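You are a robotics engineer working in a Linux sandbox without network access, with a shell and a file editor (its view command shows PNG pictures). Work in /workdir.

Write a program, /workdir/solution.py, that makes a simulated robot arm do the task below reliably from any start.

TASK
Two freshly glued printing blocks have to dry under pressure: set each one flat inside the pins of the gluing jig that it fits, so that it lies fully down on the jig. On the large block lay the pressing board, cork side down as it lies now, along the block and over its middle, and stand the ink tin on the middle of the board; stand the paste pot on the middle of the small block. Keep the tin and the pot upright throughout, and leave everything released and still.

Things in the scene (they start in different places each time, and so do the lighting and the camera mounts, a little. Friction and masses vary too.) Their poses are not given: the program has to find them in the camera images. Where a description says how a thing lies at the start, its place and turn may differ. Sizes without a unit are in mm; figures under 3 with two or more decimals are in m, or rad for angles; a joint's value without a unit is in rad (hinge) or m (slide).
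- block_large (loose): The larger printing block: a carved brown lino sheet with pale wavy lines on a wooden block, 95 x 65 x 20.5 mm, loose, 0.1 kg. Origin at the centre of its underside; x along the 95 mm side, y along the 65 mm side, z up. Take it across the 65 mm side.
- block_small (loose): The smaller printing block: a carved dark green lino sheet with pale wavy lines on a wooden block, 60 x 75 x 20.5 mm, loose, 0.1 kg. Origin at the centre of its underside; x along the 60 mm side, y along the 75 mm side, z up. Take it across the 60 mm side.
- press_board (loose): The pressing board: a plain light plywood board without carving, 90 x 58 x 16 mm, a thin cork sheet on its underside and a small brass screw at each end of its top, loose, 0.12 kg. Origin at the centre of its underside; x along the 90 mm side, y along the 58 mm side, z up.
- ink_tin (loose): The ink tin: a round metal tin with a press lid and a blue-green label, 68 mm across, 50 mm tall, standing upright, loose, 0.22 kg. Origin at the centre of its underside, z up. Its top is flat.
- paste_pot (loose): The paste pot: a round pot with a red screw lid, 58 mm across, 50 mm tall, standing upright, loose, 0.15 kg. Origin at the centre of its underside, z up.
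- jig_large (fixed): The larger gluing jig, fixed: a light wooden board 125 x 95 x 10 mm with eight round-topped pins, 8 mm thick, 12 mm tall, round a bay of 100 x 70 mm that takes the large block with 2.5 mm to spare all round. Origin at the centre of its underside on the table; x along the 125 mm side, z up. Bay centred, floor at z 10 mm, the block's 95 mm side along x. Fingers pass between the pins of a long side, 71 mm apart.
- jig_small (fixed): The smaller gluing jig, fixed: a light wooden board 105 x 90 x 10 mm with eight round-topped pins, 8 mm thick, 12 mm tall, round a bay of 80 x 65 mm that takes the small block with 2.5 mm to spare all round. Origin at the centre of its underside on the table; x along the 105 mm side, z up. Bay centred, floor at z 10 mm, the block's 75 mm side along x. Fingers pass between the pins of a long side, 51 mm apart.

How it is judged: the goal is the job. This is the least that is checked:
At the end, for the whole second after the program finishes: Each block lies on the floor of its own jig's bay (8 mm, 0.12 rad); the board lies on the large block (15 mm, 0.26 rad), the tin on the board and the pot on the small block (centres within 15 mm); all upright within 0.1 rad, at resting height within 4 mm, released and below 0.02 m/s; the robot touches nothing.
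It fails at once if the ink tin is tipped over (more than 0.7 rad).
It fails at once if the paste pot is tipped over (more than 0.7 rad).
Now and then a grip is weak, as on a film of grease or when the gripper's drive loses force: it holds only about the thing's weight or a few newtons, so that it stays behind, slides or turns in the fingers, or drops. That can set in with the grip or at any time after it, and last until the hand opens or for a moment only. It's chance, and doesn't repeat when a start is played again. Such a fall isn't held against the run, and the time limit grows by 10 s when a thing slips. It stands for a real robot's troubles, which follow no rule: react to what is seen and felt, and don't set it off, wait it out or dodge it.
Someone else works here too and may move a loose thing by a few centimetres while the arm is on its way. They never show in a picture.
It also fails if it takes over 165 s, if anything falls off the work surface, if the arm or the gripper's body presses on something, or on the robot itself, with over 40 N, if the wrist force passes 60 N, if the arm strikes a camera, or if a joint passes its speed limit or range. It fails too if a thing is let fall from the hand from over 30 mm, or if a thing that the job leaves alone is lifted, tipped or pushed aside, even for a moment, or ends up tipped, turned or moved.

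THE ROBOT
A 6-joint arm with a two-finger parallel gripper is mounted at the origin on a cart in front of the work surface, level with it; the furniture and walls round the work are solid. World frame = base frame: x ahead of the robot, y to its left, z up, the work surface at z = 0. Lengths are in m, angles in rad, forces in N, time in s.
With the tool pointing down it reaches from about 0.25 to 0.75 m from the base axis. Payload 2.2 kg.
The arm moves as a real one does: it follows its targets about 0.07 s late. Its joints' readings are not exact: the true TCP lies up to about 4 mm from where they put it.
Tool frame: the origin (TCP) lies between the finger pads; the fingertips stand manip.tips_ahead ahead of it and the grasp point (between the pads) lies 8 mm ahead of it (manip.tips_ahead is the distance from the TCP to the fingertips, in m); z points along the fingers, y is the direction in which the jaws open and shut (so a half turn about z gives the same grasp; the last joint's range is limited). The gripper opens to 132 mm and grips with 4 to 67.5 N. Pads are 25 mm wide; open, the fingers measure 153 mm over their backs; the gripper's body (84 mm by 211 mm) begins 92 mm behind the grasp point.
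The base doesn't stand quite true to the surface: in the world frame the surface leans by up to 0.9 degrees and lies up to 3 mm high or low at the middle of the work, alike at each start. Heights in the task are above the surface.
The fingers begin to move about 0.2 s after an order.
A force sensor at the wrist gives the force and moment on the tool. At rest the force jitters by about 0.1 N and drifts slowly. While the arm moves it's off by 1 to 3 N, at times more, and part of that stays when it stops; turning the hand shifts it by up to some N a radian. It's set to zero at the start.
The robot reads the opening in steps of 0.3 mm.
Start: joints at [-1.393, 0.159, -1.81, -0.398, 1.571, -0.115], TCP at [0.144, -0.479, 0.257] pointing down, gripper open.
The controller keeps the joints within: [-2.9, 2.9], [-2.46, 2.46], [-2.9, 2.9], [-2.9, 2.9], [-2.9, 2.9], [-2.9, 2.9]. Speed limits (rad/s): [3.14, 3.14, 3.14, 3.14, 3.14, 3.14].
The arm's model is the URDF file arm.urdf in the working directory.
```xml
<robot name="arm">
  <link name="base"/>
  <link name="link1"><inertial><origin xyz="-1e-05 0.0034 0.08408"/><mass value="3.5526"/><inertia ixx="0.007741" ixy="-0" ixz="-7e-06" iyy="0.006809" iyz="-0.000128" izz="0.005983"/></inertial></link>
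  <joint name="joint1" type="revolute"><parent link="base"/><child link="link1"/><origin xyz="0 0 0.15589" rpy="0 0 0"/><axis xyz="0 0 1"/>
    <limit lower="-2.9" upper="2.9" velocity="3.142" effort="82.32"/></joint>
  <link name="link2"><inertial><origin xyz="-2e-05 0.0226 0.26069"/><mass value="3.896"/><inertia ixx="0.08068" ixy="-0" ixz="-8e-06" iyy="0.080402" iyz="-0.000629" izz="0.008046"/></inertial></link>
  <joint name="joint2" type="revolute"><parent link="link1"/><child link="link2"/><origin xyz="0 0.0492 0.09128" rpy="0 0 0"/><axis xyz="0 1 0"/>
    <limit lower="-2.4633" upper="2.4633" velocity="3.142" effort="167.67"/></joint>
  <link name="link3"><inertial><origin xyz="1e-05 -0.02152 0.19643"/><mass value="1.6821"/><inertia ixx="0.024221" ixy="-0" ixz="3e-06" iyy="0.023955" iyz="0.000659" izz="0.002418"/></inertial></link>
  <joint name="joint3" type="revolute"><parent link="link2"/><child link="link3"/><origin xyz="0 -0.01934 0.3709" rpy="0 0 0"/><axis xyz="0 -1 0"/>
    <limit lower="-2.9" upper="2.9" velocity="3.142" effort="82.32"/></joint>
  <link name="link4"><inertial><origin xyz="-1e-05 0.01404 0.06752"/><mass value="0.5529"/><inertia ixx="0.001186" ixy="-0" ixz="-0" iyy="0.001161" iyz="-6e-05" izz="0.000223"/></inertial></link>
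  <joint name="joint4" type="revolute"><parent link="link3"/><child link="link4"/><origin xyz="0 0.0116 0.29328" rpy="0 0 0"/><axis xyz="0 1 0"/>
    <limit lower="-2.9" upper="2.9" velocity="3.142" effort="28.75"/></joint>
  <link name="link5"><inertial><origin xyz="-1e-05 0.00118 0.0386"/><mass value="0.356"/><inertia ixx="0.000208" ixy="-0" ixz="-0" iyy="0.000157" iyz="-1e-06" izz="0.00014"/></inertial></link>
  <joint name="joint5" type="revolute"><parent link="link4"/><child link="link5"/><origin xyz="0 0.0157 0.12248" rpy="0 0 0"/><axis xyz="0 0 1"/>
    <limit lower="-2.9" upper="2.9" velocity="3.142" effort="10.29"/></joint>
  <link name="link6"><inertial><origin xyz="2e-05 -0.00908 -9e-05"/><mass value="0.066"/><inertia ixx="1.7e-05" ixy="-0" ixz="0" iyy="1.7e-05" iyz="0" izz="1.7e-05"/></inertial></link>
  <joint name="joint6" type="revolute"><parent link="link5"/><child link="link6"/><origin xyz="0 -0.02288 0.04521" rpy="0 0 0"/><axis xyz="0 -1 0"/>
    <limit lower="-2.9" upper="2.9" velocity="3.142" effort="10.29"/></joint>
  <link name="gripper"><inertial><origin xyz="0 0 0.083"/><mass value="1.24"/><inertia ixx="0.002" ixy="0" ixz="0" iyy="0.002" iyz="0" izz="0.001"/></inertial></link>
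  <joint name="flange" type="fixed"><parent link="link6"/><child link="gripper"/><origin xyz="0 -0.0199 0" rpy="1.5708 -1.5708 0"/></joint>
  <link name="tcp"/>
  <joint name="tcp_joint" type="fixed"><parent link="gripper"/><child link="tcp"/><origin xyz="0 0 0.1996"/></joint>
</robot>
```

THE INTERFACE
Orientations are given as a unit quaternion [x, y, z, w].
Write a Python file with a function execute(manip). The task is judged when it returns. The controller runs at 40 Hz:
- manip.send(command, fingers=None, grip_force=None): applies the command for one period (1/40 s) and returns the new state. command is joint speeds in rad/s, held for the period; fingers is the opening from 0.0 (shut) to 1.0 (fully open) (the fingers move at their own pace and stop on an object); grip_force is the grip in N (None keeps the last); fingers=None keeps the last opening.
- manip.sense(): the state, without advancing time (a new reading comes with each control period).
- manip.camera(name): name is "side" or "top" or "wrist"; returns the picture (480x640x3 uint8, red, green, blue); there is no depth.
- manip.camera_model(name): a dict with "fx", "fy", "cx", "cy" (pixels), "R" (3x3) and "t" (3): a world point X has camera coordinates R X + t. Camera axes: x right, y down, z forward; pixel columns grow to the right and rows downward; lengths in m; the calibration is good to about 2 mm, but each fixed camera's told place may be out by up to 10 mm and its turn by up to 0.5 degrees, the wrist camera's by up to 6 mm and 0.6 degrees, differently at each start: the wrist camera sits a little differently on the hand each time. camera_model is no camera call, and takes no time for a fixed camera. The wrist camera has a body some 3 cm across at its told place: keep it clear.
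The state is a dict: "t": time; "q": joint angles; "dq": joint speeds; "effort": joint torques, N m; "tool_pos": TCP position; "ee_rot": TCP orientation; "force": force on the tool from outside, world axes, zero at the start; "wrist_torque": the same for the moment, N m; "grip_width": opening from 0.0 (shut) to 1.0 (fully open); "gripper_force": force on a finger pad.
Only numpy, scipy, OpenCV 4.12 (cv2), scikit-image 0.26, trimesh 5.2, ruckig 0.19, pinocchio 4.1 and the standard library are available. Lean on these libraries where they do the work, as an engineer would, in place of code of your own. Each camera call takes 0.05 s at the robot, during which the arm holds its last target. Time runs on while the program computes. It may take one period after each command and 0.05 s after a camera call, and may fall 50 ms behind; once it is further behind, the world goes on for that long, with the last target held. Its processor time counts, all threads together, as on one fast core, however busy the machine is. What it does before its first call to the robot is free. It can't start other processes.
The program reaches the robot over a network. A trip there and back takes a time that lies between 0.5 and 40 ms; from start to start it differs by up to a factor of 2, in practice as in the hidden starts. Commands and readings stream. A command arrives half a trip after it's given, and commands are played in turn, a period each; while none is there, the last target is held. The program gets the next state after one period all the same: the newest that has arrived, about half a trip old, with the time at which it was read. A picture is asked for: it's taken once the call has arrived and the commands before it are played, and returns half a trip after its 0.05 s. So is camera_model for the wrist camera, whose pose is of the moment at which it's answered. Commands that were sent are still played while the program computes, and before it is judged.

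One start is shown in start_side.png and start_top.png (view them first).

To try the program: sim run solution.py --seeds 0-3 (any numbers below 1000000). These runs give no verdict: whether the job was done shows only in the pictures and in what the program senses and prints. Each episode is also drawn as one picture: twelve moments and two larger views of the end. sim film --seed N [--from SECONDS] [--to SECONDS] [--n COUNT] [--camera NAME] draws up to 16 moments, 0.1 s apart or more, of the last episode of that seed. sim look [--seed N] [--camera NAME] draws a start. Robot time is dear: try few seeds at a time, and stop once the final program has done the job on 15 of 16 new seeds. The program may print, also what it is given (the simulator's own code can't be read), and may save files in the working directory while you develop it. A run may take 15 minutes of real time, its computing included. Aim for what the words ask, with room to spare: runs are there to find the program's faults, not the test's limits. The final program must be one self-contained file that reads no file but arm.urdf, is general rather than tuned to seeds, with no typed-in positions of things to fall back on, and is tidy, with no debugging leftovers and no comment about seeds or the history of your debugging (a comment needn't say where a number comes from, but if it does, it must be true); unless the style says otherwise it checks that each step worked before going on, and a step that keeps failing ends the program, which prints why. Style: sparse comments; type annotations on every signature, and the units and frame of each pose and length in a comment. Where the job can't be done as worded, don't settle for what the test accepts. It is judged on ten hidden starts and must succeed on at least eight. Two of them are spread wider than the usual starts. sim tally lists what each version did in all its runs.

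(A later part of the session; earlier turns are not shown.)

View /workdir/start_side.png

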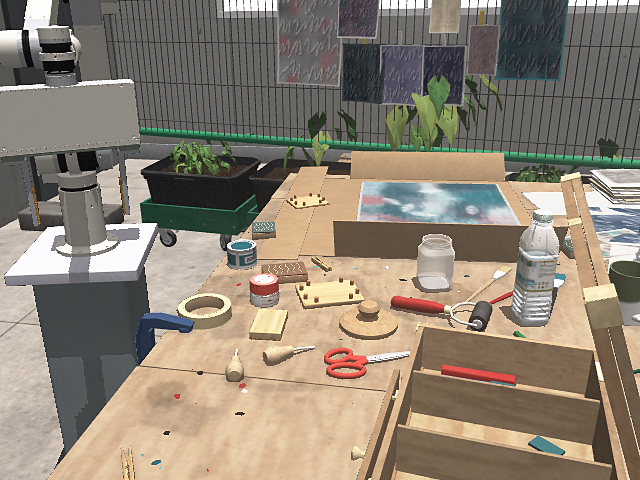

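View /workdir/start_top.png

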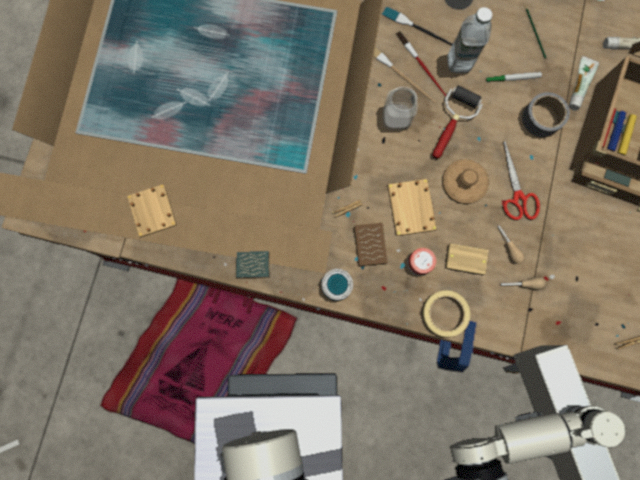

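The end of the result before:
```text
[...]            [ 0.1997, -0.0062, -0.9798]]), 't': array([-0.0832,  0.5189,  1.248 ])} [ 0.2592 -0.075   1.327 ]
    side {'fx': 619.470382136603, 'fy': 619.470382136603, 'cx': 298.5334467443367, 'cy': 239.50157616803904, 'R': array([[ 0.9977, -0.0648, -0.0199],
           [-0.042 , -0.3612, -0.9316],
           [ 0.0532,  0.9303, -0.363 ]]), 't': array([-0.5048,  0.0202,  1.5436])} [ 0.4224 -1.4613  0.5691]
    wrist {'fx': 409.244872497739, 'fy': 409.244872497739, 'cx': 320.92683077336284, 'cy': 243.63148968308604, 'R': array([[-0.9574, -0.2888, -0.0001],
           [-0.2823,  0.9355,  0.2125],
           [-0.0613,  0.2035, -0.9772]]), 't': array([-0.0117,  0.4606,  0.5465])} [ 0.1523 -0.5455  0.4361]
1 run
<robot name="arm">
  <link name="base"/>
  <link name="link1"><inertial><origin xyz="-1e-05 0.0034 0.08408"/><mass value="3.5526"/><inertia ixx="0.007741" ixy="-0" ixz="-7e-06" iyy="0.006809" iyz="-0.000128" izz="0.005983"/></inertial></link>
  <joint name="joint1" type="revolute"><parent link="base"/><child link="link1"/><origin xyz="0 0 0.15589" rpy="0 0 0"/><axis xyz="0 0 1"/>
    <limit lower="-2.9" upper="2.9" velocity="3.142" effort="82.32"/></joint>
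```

```bash
cd /workdir; cat > a0.py <<'E'
import numpy as np,pickle,cv2
from scipy.spatial.transform import Rotation as Ro
np.set_printoptions(precision=4,suppress=True)
D=pickle.load(open('d/p0.pkl','rb'))
s=D['s'];Rt=Ro.from_quat(s['ee_rot']).as_matrix();print(Rt)
m=D['wrist'][1];print(Rt.T@(-m['R'].T@m['t']-s['tool_pos']));print(Rt.T@m['R'].T)
im,m=D['top']
res=0.001
xs=np.arange(0.9,0.1,-res);ys=np.arange(0.6,-0.6,-res)
X,Y=np.meshgrid(xs,ys,indexing='ij')
P=np.stack([X,Y,0*X+0.01],-1)@m['R'].T+m['t']
o=cv2.remap(im,(m['fx']*P[...,0]/P[...,2]+m['cx']).astype('f4'),(m['fy']*P[...,1]/P[...,2]+m['cy']).astype('f4'),cv2.INTER_CUBIC)[...,::-1].copy()
for k in range(0,800,100): cv2.line(o,(0,k),(1200,k),(255,255,255),1);cv2.putText(o,'%.1f'%xs[k],(0,k+12),0,.5,(0,255,255))
for k in range(0,1200,100): cv2.line(o,(k,0),(k,800),(255,255,255),1);cv2.putText(o,'%.1f'%ys[k],(k,790),0,.5,(0,255,255))
cv2.imwrite('m.png',o)
cv2.imwrite('m2.png',cv2.resize(D['side'][0][...,::-1],None,fx=2,fy=2))
E
python a0.py
```

View /workdir/m.png

View /workdir/m2.png

```text
[[ 0.2886 -0.9574 -0.0004]
 [-0.9574 -0.2886  0.0021]
 [-0.0021 -0.0002 -1.    ]]
[ 0.0663  0.0116 -0.1796]
[[ 0.0002 -0.9776 -0.2105]
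 [ 1.      0.0002  0.0002]
 [-0.0001 -0.2105  0.9776]]
```

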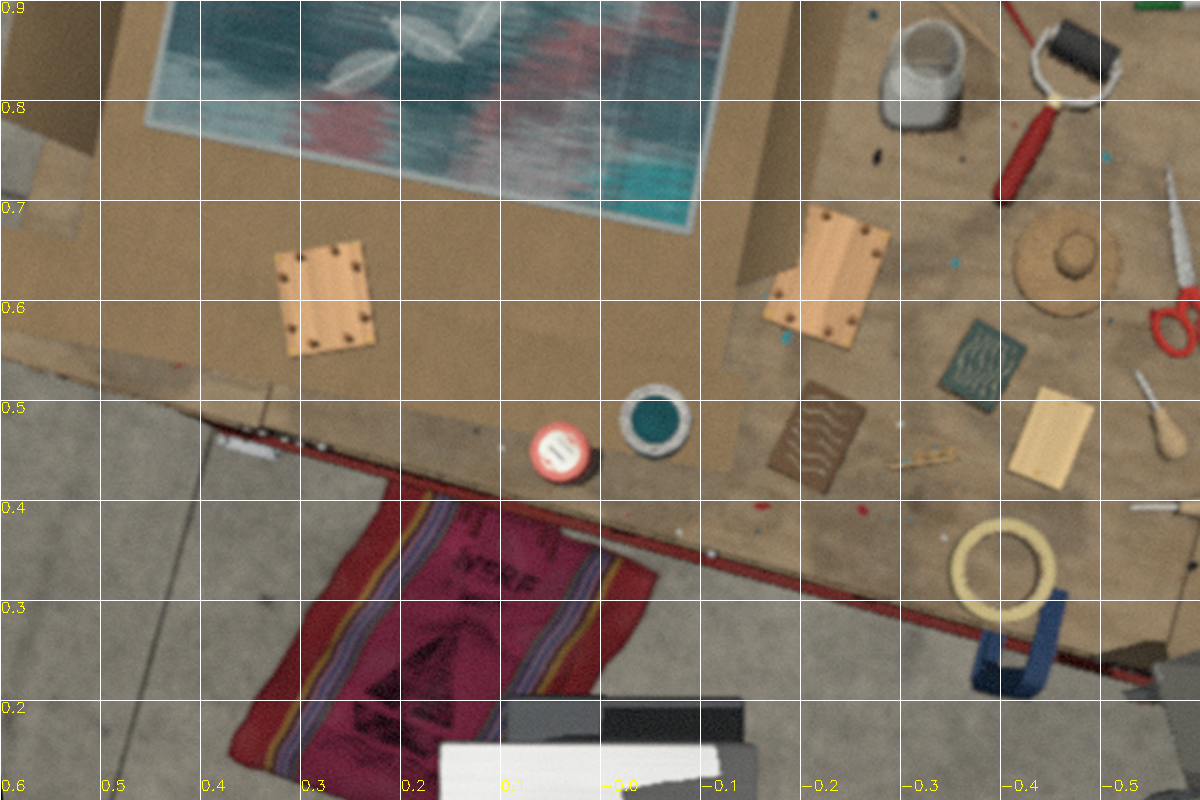

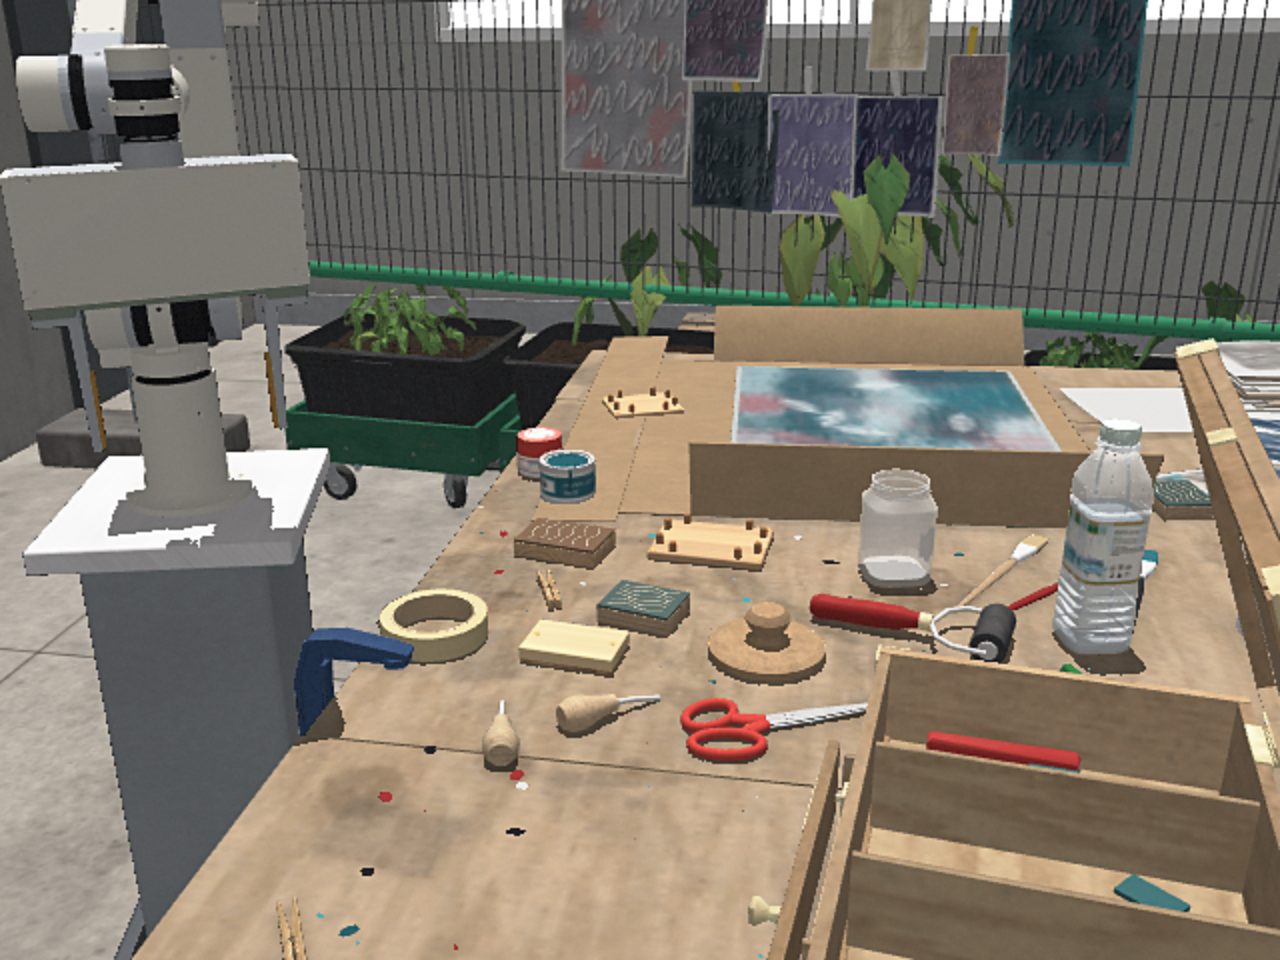

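```bash
cd /workdir; cat > base.txt <<'E'
import numpy as np, pickle, time, os, cv2
import pinocchio as pin
from scipy.spatial.transform import Rotation as Ro
from ruckig import InputParameter, Ruckig, Trajectory
DT=1/40
M=pin.buildModelFromUrdf('arm.urdf');DA=M.createData();F=M.getFrameId('tcp')
def fk(q):
    pin.framesForwardKinematics(M,DA,q);return DA.oMf[F].homogeneous.copy()
def down(yaw):
    c,s=np.cos(yaw),np.sin(yaw);return np.array([[c,s,0],[s,-c,0],[0,0,-1.]])
def ik(p,R,q):
    q=q.copy()
    for _ in range(30):
        T=fk(q);e=np.r_[p-T[:3,3],pin.log3(R@T[:3,:3].T)]
        if np.abs(e).max()<1e-6:break
        J=pin.computeFrameJacobian(M,DA,q,F,pin.LOCAL_WORLD_ALIGNED)
        q+=np.linalg.solve(J.T@J+1e-6*np.eye(6),J.T@e)
    return q
class A:
    def __init__(s,m):
        s.m=m;s.s=m.sense();s.q=s.s['q'].copy();T=fk(s.q);s.p=np.r_[T[:3,3],np.arctan2(T[1,0],T[0,0])];s.log=[]
    def go(s,g,v=.35,f=None,stop=None):
        i=InputParameter(4);i.current_position=list(s.p);i.target_position=list(g);i.max_velocity=[v]*3+[1.6];i.max_acceleration=[1.]*3+[4];i.max_jerk=[6]*3+[25]
        t=Trajectory(4);Ruckig(4).calculate(i,t)
        for k in np.arange(DT,t.duration+DT,DT):
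            s.p=np.array(t.at_time(min(k,t.duration))[0]);q=ik(s.p[:3],down(s.p[3]),s.q)
            s.s=s.m.send((q-s.q)/DT,f);s.q=q;s.log.append((s.s,s.p.copy(),q))
            if stop and stop(s.s):return True
    def wait(s,t,f=None,g=None):
        for _ in range(int(t/DT)): s.s=s.m.send(np.zeros(6),f,g);s.log.append((s.s,s.p.copy(),s.q))
E
cat base.txt > p1.py; cat >> p1.py <<'E'
def execute(manip):
    np.set_printoptions(precision=4,suppress=True)
    a=A(manip);D={'w':[]}
    for c in ('top','side'): D[c]=(manip.camera(c),manip.camera_model(c))
    def shot():
        a.wait(.35);im=manip.camera('wrist');m=manip.camera_model('wrist');s=manip.sense();D['w'].append((im,m,s))
        T=fk(s['q']);print(a.p,a.q,s['q']-a.q,T[:3,:3].T@(-m['R'].T@m['t']-T[:3,3]),s['force'])
    for g in [(.46,-.38,.25,0),(.5,-.1,.25,0),(.52,.2,.25,0),(.59,.27,.12,0),(.59,.27,.12,-1.5),(.59,.27,.12,-3.0),(.46,0,.12,-3.),(.46,-.2,.12,-3.),(.6,-.22,.14,-3),(.6,-.22,.14,-1.5),(.6,-.22,.14,0),(.49,-.41,.12,0)]:
        a.go(g);shot()
    D['log']=a.log
    pickle.dump(D,open('d/p1_%d.pkl'%len(os.listdir('d')),'wb'))
E
sim run p1.py --seeds 0; ls d
python -c "
import pickle,cv2,numpy as np
D=pickle.load(open('d/p1_1.pkl','rb'));I=[w[0][...,::-1] for w in D['w']]
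cv2.imwrite('m.png',np.vstack([np.hstack(I[i:i+3]) for i in range(0,12,3)]))"
```

View /workdir/m.png

```text
seed 0: ran (21.63 s)
  peaks (forces smoothed over 0.04 s; joint_speed as a share of its limit): {'wrist_N': 2.0, 'joint_speed': 0.51}
  printed:
    [ 0.46 -0.38  0.25 -0.  ] [-0.7864  0.4123 -1.487  -0.3285  1.5708 -0.7864] [ 0.0001 -0.0015  0.0005 -0.0009  0.      0.0001] [ 0.0663  0.0116 -0.1796] [-0.6603 -0.1148 -0.4968]
    [ 0.5  -0.1   0.25 -0.  ] [-0.3097  0.1923 -1.7958 -0.4173  1.5708 -0.3097] [ 0.0012 -0.0022  0.0003  0.0001 -0.     -0.0001] [ 0.0663  0.0116 -0.1796] [-1.3441 -0.2905 -0.415 ]
    [ 0.52  0.2   0.25 -0.  ] [ 0.2644  0.3117 -1.6355 -0.3764  1.5708  0.2644] [ 0.0003 -0.0004  0.0011 -0.0009 -0.      0.0002] [ 0.0663  0.0116 -0.1796] [-1.4103 -0.4766  0.2272]
    [ 0.59  0.27  0.12 -0.  ] [ 0.341   0.6992 -1.4844 -0.6127  1.5708  0.341 ] [-0.0007  0.0018  0.0019  0.0003 -0.      0.0001] [ 0.0663  0.0116 -0.1796] [-1.2632 -0.3806 -0.0695]
    [ 0.59  0.27  0.12 -1.5 ] [ 0.341   0.6992 -1.4844 -0.6127  1.5708  1.841 ] [ 0.0006 -0.0007  0.0019 -0.0002 -0.      0.0001] [ 0.0663  0.0116 -0.1796] [-0.1172 -0.2223 -0.0098]
    [ 0.59  0.27  0.12 -3.  ] [ 0.341   0.6992 -1.4844 -0.6127  1.5708  3.341 ] [ 0.0006 -0.0007  0.0019 -0.0011  0.     -0.4434] [ 0.0663  0.0116 -0.1796] [ 0.6202 -0.5947  0.0808]
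    [ 0.46  0.    0.12 -3.  ] [-0.1246  0.3183 -2.1938 -0.9413  1.5708  2.8754] [ 0.0009 -0.0025 -0.0001 -0.0003 -0.     -0.4394] [ 0.0663  0.0116 -0.1796] [ 0.9164 -0.3715 -0.1755]
    [ 0.46 -0.2   0.12 -3.  ] [-0.5243  0.3996 -2.0535 -0.8823  1.5708  2.4757] [-0.0014 -0.0011  0.0005 -0.0009 -0.     -0.441 ] [ 0.0663  0.0116 -0.1796] [ 0.4747 -0.6161  0.0048]
    [ 0.6  -0.22  0.14 -3.  ] [-0.441   0.6468 -1.5042 -0.5802  1.5708  2.559 ] [-0.0004  0.0006  0.0026 -0.0002  0.     -0.4414] [ 0.0663  0.0116 -0.1796] [ 0.3312 -0.3917  0.0382]
    [ 0.6  -0.22  0.14 -1.5 ] [-0.441   0.6468 -1.5042 -0.5802  1.5708  1.059 ] [ 0.0001  0.0006  0.0026 -0.0002 -0.     -0.4407] [ 0.0663  0.0116 -0.1796] [-0.3728  0.2376 -0.2151]
    [ 0.6  -0.22  0.14  0.  ] [-0.441   0.6468 -1.5042 -0.5802  1.5708 -0.441 ] [ 0.0001 -0.0009  0.0011 -0.0002  0.     -0.441 ] [ 0.0663  0.0116 -0.1796] [-1.0802 -0.7654  0.0017]
    [ 0.49 -0.41  0.12  0.  ] [-0.7863  0.6773 -1.5279 -0.6344  1.5708 -0.7863] [ 0.0012 -0.0013  0.0008 -0.0001  0.     -0.4411] [ 0.0663  0.0116 -0.1796] [-1.0975 -0.5898  0.0283]
seed 0 drawn, picture: /workdir/pics/film_2_0.png
1 run
p0.pkl
p1_1.pkl
```

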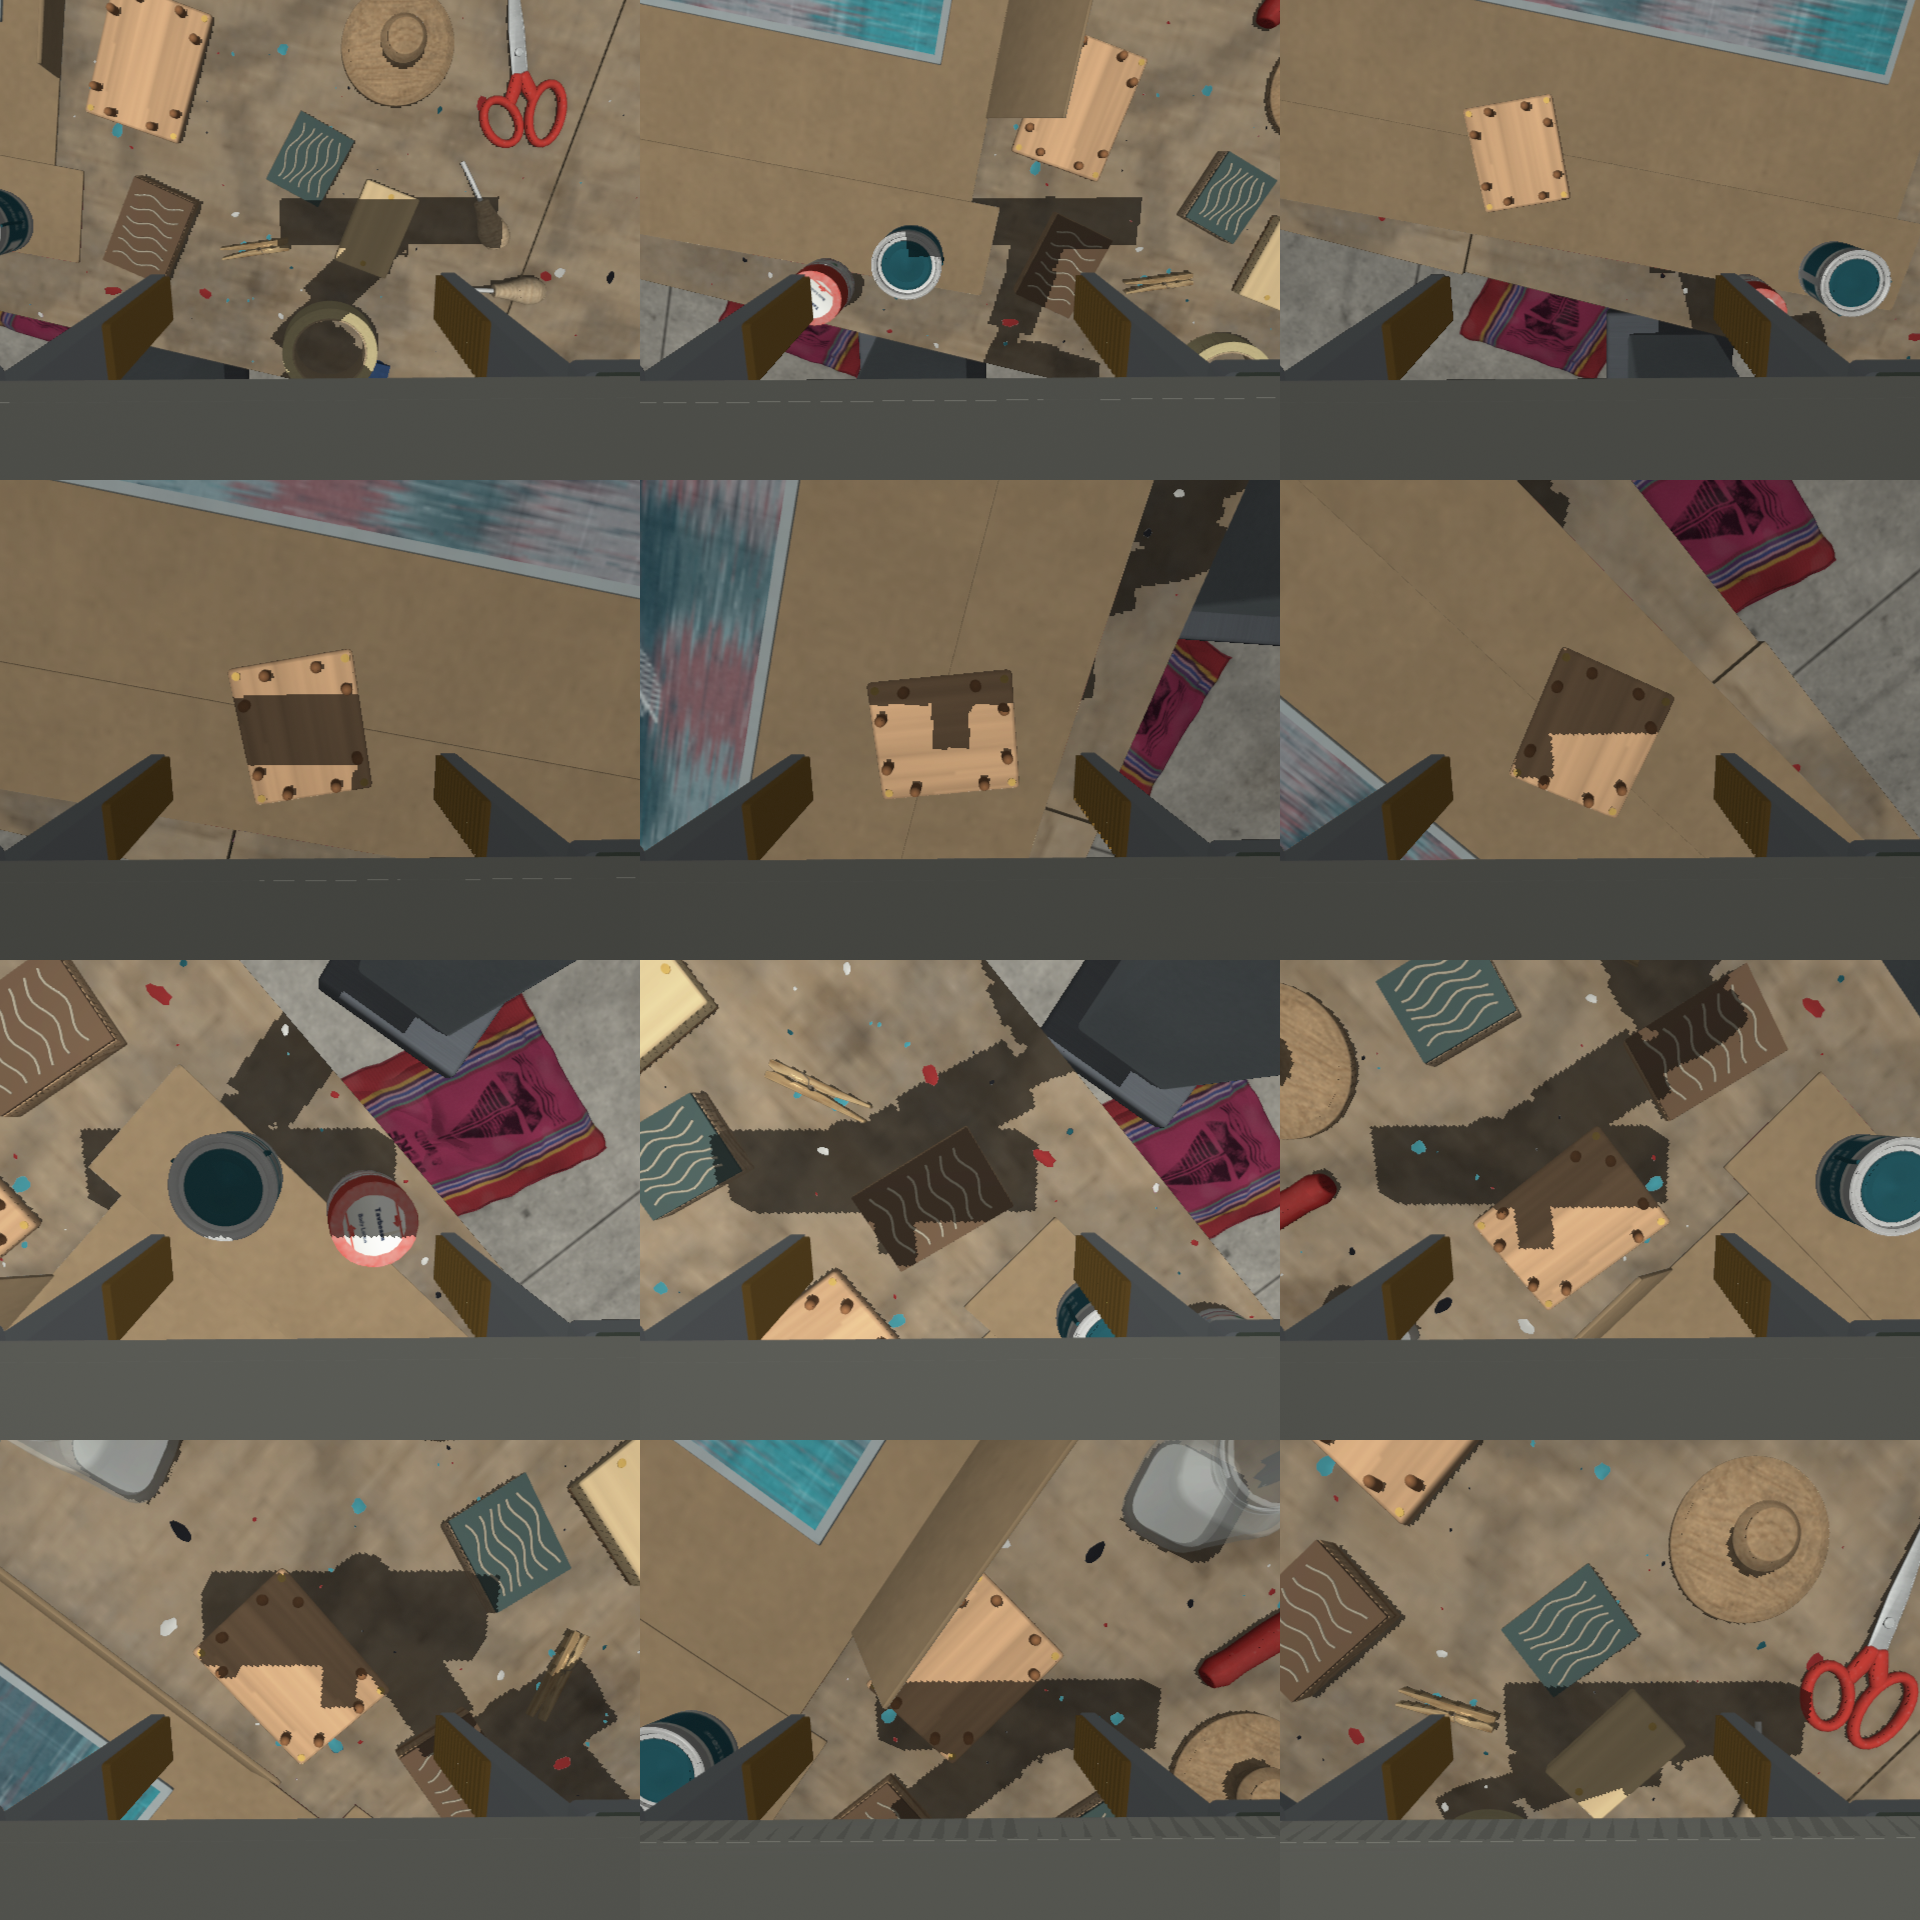

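```bash
cd /workdir; cat > a1.py <<'E'
import numpy as np,pickle,cv2
np.set_printoptions(precision=4,suppress=True)
D=pickle.load(open('d/p1_1.pkl','rb'))
def tri(obs):
    A=np.zeros((3,3));b=np.zeros(3)
    for m,(u,v) in obs:
        c=-m['R'].T@m['t'];d=m['R'].T@[(u-m['cx'])/m['fx'],(v-m['cy'])/m['fy'],1];d/=np.linalg.norm(d)
        P=np.eye(3)-np.outer(d,d);A+=P;b+=P@c
    return np.linalg.solve(A,b)
W=[w[1] for w in D['w']]
print(tri([(W[1],(426,117)),(W[10],(245,267)),(D['side'][1],(345,221.5))]))
print(tri([(W[1],(426,117)),(W[10],(245,267))]))
print(tri([(W[1],(347,117)),(W[10],(212,195))]))
print(tri([(W[1],(374,150)),(W[0],(86,111))]))
c=lambda i,x,y:cv2.resize(D['w'][i][0][y-100:y+100,x-100:x+100,::-1],None,fx=3,fy=3,interpolation=cv2.INTER_CUBIC)
cv2.imwrite('m.png',np.vstack([np.hstack([c(3,300,245),c(9,295,225),c(6,225,225)]),np.hstack([c(6,372,255),c(7,290,240),c(11,335,300)]),np.hstack([c(6,100,100),c(7,100,100),c(3,150,320)])]))
E
python a1.py
```

View /workdir/m.png

```text
[ 0.5964 -0.1904  0.1108]
[ 0.5953 -0.1905  0.1086]
[ 0.6038 -0.1382  0.0039]
[ 0.5709 -0.1637  0.0137]
```

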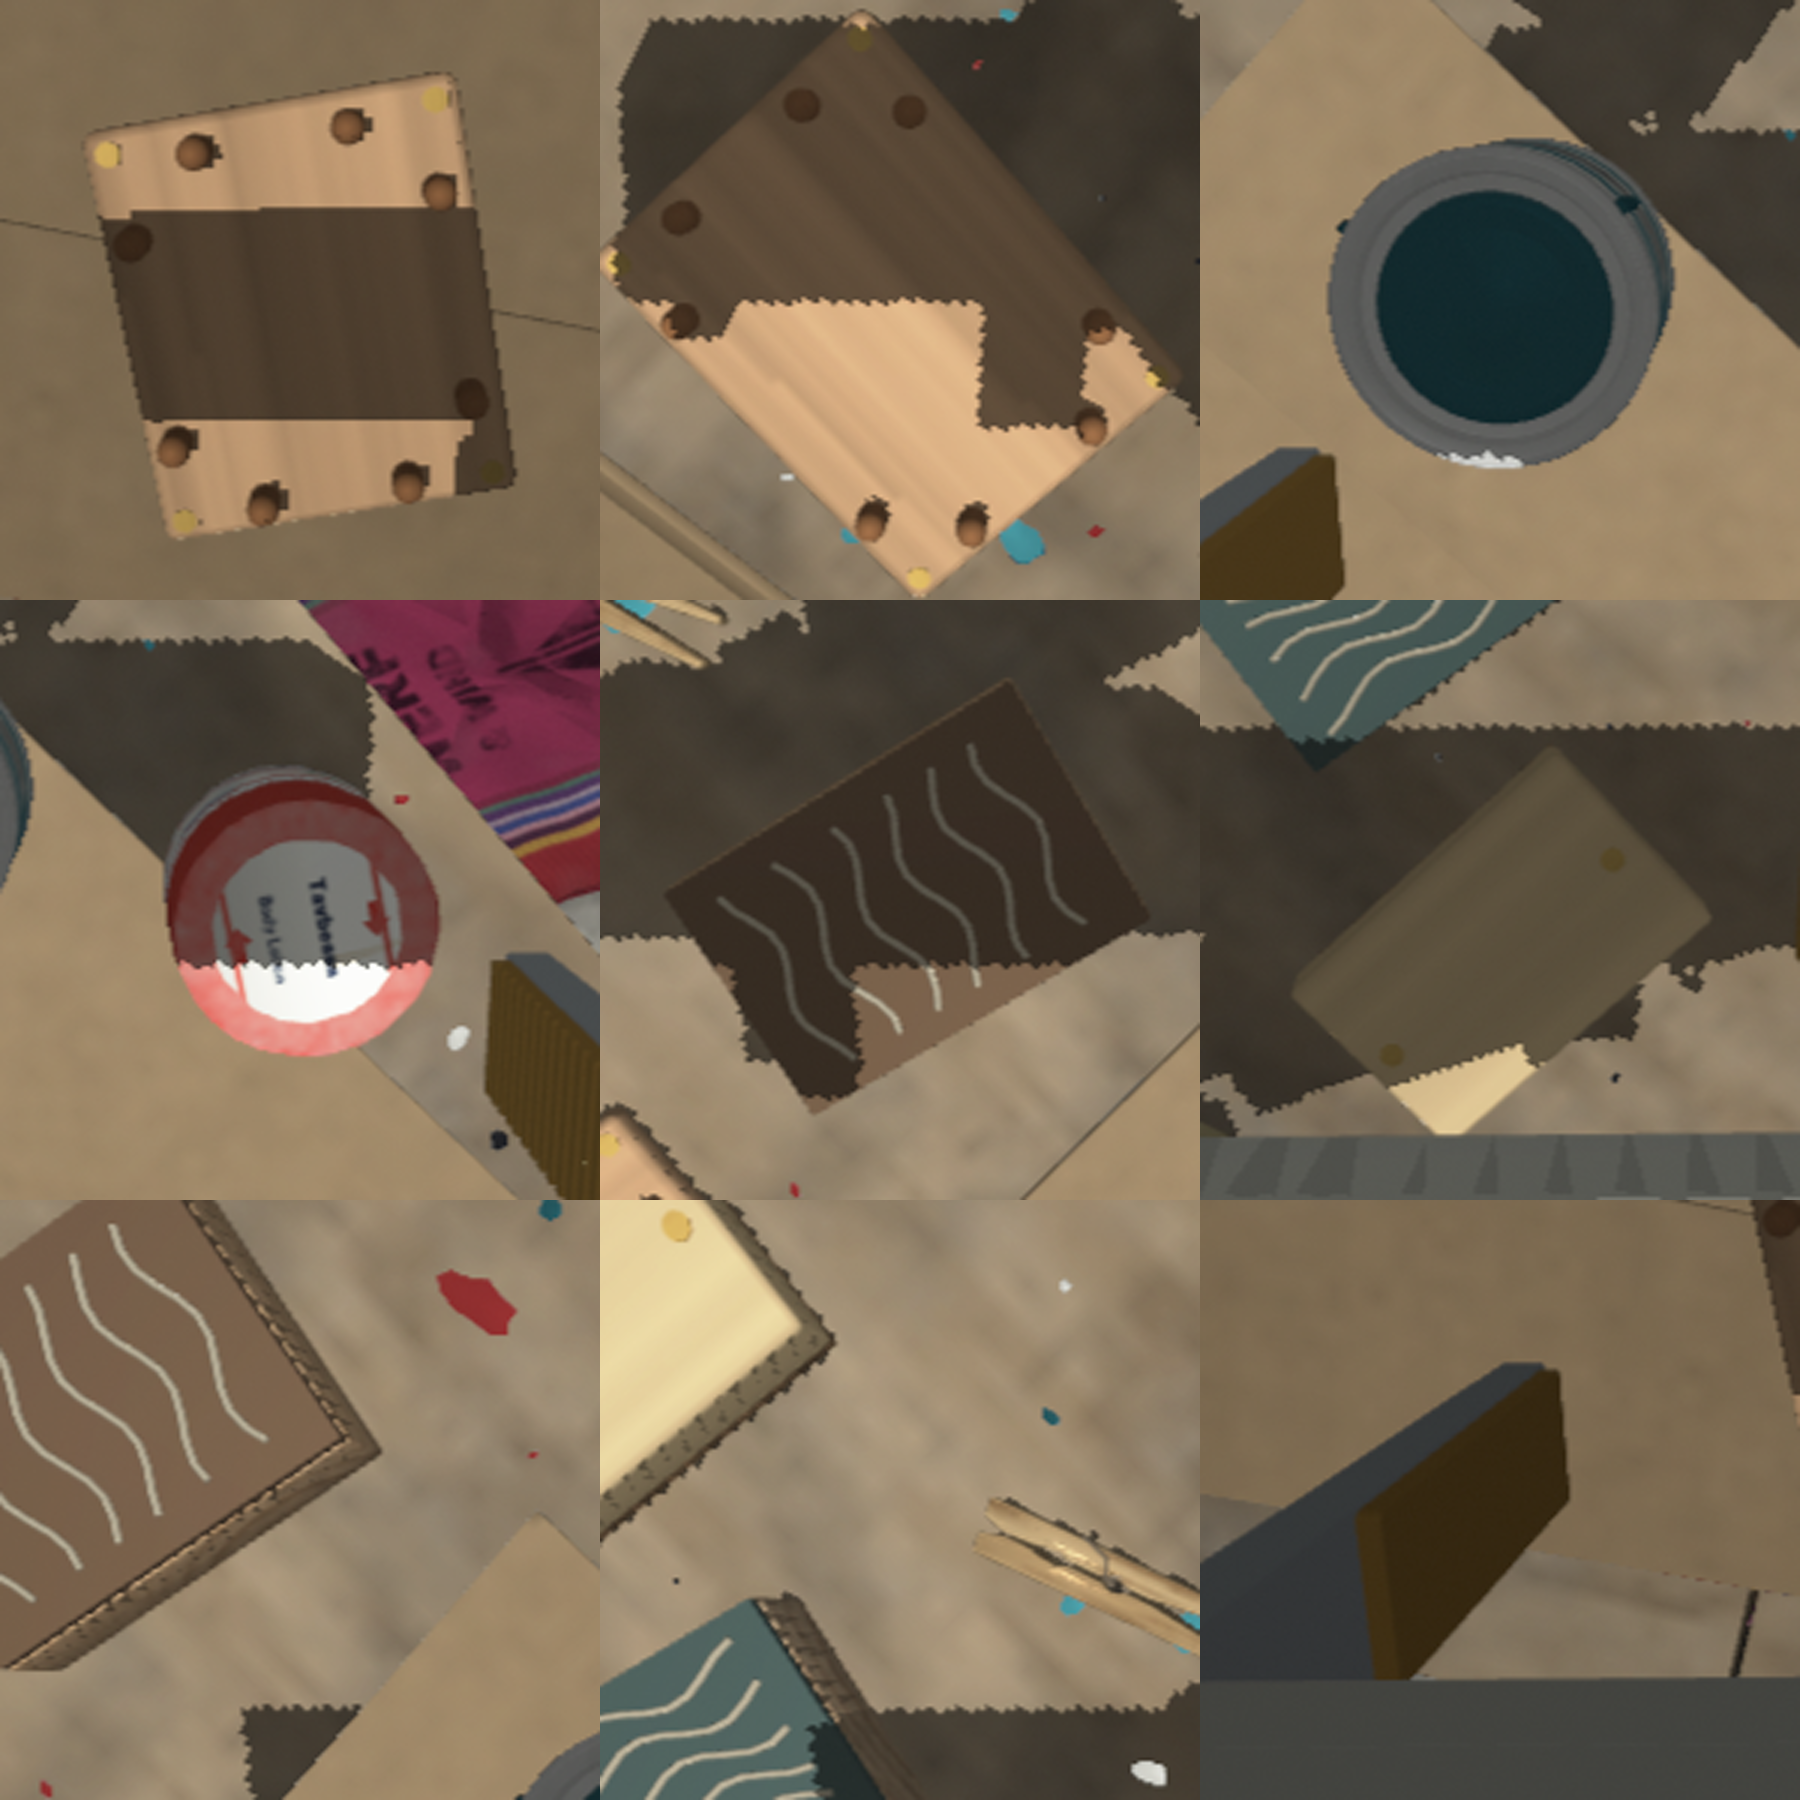

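```bash
cd /workdir; cat base.txt > p2.py; cat >> p2.py <<'E'
def execute(manip):
    np.set_printoptions(precision=4,suppress=True)
    a=A(manip);D={'w':[]}
    def shot():
        a.wait(.3);im=manip.camera('wrist');m=manip.camera_model('wrist');s=manip.sense();D['w'].append((im,m,s))
    for f in (1,.75,.5,.25,0):
        a.wait(.6,f);shot();print(f,a.s['grip_width'],a.s['gripper_force'])
    a.go((.64,-.18,.15,0));a.go((.64,-.18,.125,0));a.wait(.4);f0=a.s['force'].copy()
    r=a.go((.64,-.18,.07,0),v=.02,stop=lambda s:np.linalg.norm(s['force']-f0)>4);print('flap',r,a.p,a.s['force']-f0);shot()
    a.go((.64,-.18,.16,0));a.go((.6,.28,.16,0));a.go((.6,.28,.042,0));a.wait(.4);f0=a.s['force'].copy();n=len(a.log)
    r=a.go((.6,.28,.01,0),v=.01,stop=lambda s:np.linalg.norm(s['force']-f0)>4);a.wait(.4);print('jig',r,a.p,a.s['force']-f0)
    for s,p,q in a.log[-32:]: print(round(s['t'],3),p[2].round(4),s['tool_pos'],s['force']-f0)
    shot();a.go((.6,.28,.1,0))
    D['log']=a.log
    pickle.dump(D,open('d/p2.pkl','wb'))
E
sim run p2.py --seeds 0
python -c "
import pickle,cv2,numpy as np
D=pickle.load(open('d/p2.pkl','rb'));I=[w[0][...,::-1] for w in D['w']][1:]
cv2.imwrite('m.png',np.vstack([np.hstack(I[i:i+3]) for i in range(0,6,3)]))"
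```

View /workdir/m.png

```text
seed 0: ran (19.2 s)
  peaks (forces smoothed over 0.04 s; joint_speed as a share of its limit): {'wrist_N': 15.45, 'joint_speed': 0.29}
  printed:
    1 0.999546690843155 0.0
    0.75 0.7506799637352675 0.0
    0.5 0.4997733454215775 0.0
    0.25 0.25090661831368993 0.0
    0 0.004079782411604714 0.0
    flap None [ 0.64 -0.18  0.07  0.  ] [-0.1074 -0.0128 -0.1321]
    jig True [0.6    0.28   0.0249 0.    ] [-8.7517 -3.1953 12.5192]
    16.025 0.0287 [0.6005 0.2806 0.0302] [0.3135 0.1444 0.2541]
    16.05 0.0284 [0.6005 0.2806 0.03  ] [0.008  0.2493 0.1224]
    16.075 0.0282 [0.6005 0.2806 0.0297] [0.1771 0.3886 0.3434]
    16.1 0.0279 [0.6005 0.2806 0.0295] [0.4724 0.5366 0.2784]
    16.125 0.0277 [0.6005 0.2806 0.0293] [ 0.2404  0.4619 -0.0755]
    16.15 0.0274 [0.6005 0.2806 0.029 ] [ 0.1386  0.3397 -0.1043]
    16.175 0.0272 [0.6005 0.2806 0.0287] [0.0477 0.3626 0.1707]
    16.2 0.0269 [0.6005 0.2806 0.0285] [ 0.188   0.0911 -0.1226]
    16.225 0.0267 [0.6005 0.2806 0.0282] [0.2988 0.3066 0.0697]
    16.25 0.0264 [0.6005 0.2806 0.028 ] [0.2091 0.0995 0.295 ]
    16.275 0.0262 [0.6005 0.2806 0.0277] [0.1746 0.2126 0.3313]
    16.3 0.0259 [0.6005 0.2806 0.0275] [0.196  0.0104 0.0458]
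    16.325 0.0257 [0.6005 0.2806 0.0272] [-0.1258  0.226   0.4173]
    16.35 0.0254 [0.6005 0.2806 0.027 ] [-0.1753  0.1388  0.4177]
    16.375 0.0252 [0.6005 0.2806 0.0267] [-0.3815 -0.0545  0.1371]
    16.4 0.0249 [0.6005 0.2806 0.0267] [-5.7312 -2.0441  6.7951]
    16.425 0.0249 [0.6005 0.2806 0.0266] [-8.2414 -2.8854 11.2815]
    16.45 0.0249 [0.6005 0.2806 0.0266] [-8.6442 -3.1129 11.6644]
    16.475 0.0249 [0.6005 0.2806 0.0266] [-8.7632 -2.9241 12.0201]
    16.5 0.0249 [0.6005 0.2806 0.0266] [-8.7338 -3.1329 12.0643]
    16.525 0.0249 [0.6005 0.2806 0.0266] [-8.8739 -3.0346 12.4258]
    16.55 0.0249 [0.6005 0.2806 0.0266] [-8.9172 -2.9936 12.3794]
    16.575 0.0249 [0.6005 0.2806 0.0266] [-8.8866 -3.1571 12.2778]
    16.6 0.0249 [0.6005 0.2806 0.0266] [-8.7892 -3.2855 12.4805]
    16.625 0.0249 [0.6005 0.2806 0.0266] [-8.8218 -3.195  12.3285]
    16.65 0.0249 [0.6005 0.2806 0.0266] [-8.8617 -3.1817 12.3685]
    16.675 0.0249 [0.6005 0.2806 0.0266] [-8.7631 -3.1947 12.3736]
    16.7 0.0249 [0.6005 0.2806 0.0266] [-8.8003 -3.2204 12.2759]
    16.725 0.0249 [0.6005 0.2806 0.0266] [-8.773  -3.112  12.1712]
    16.75 0.0249 [0.6005 0.2806 0.0266] [-8.9681 -3.0002 12.2942]
    16.775 0.0249 [0.6005 0.2806 0.0266] [-8.806  -3.1858 12.3651]
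    16.8 0.0249 [0.6006 0.2806 0.0266] [-8.7517 -3.1953 12.5192]
seed 0 drawn, picture: /workdir/pics/film_3_0.png
1 run
```

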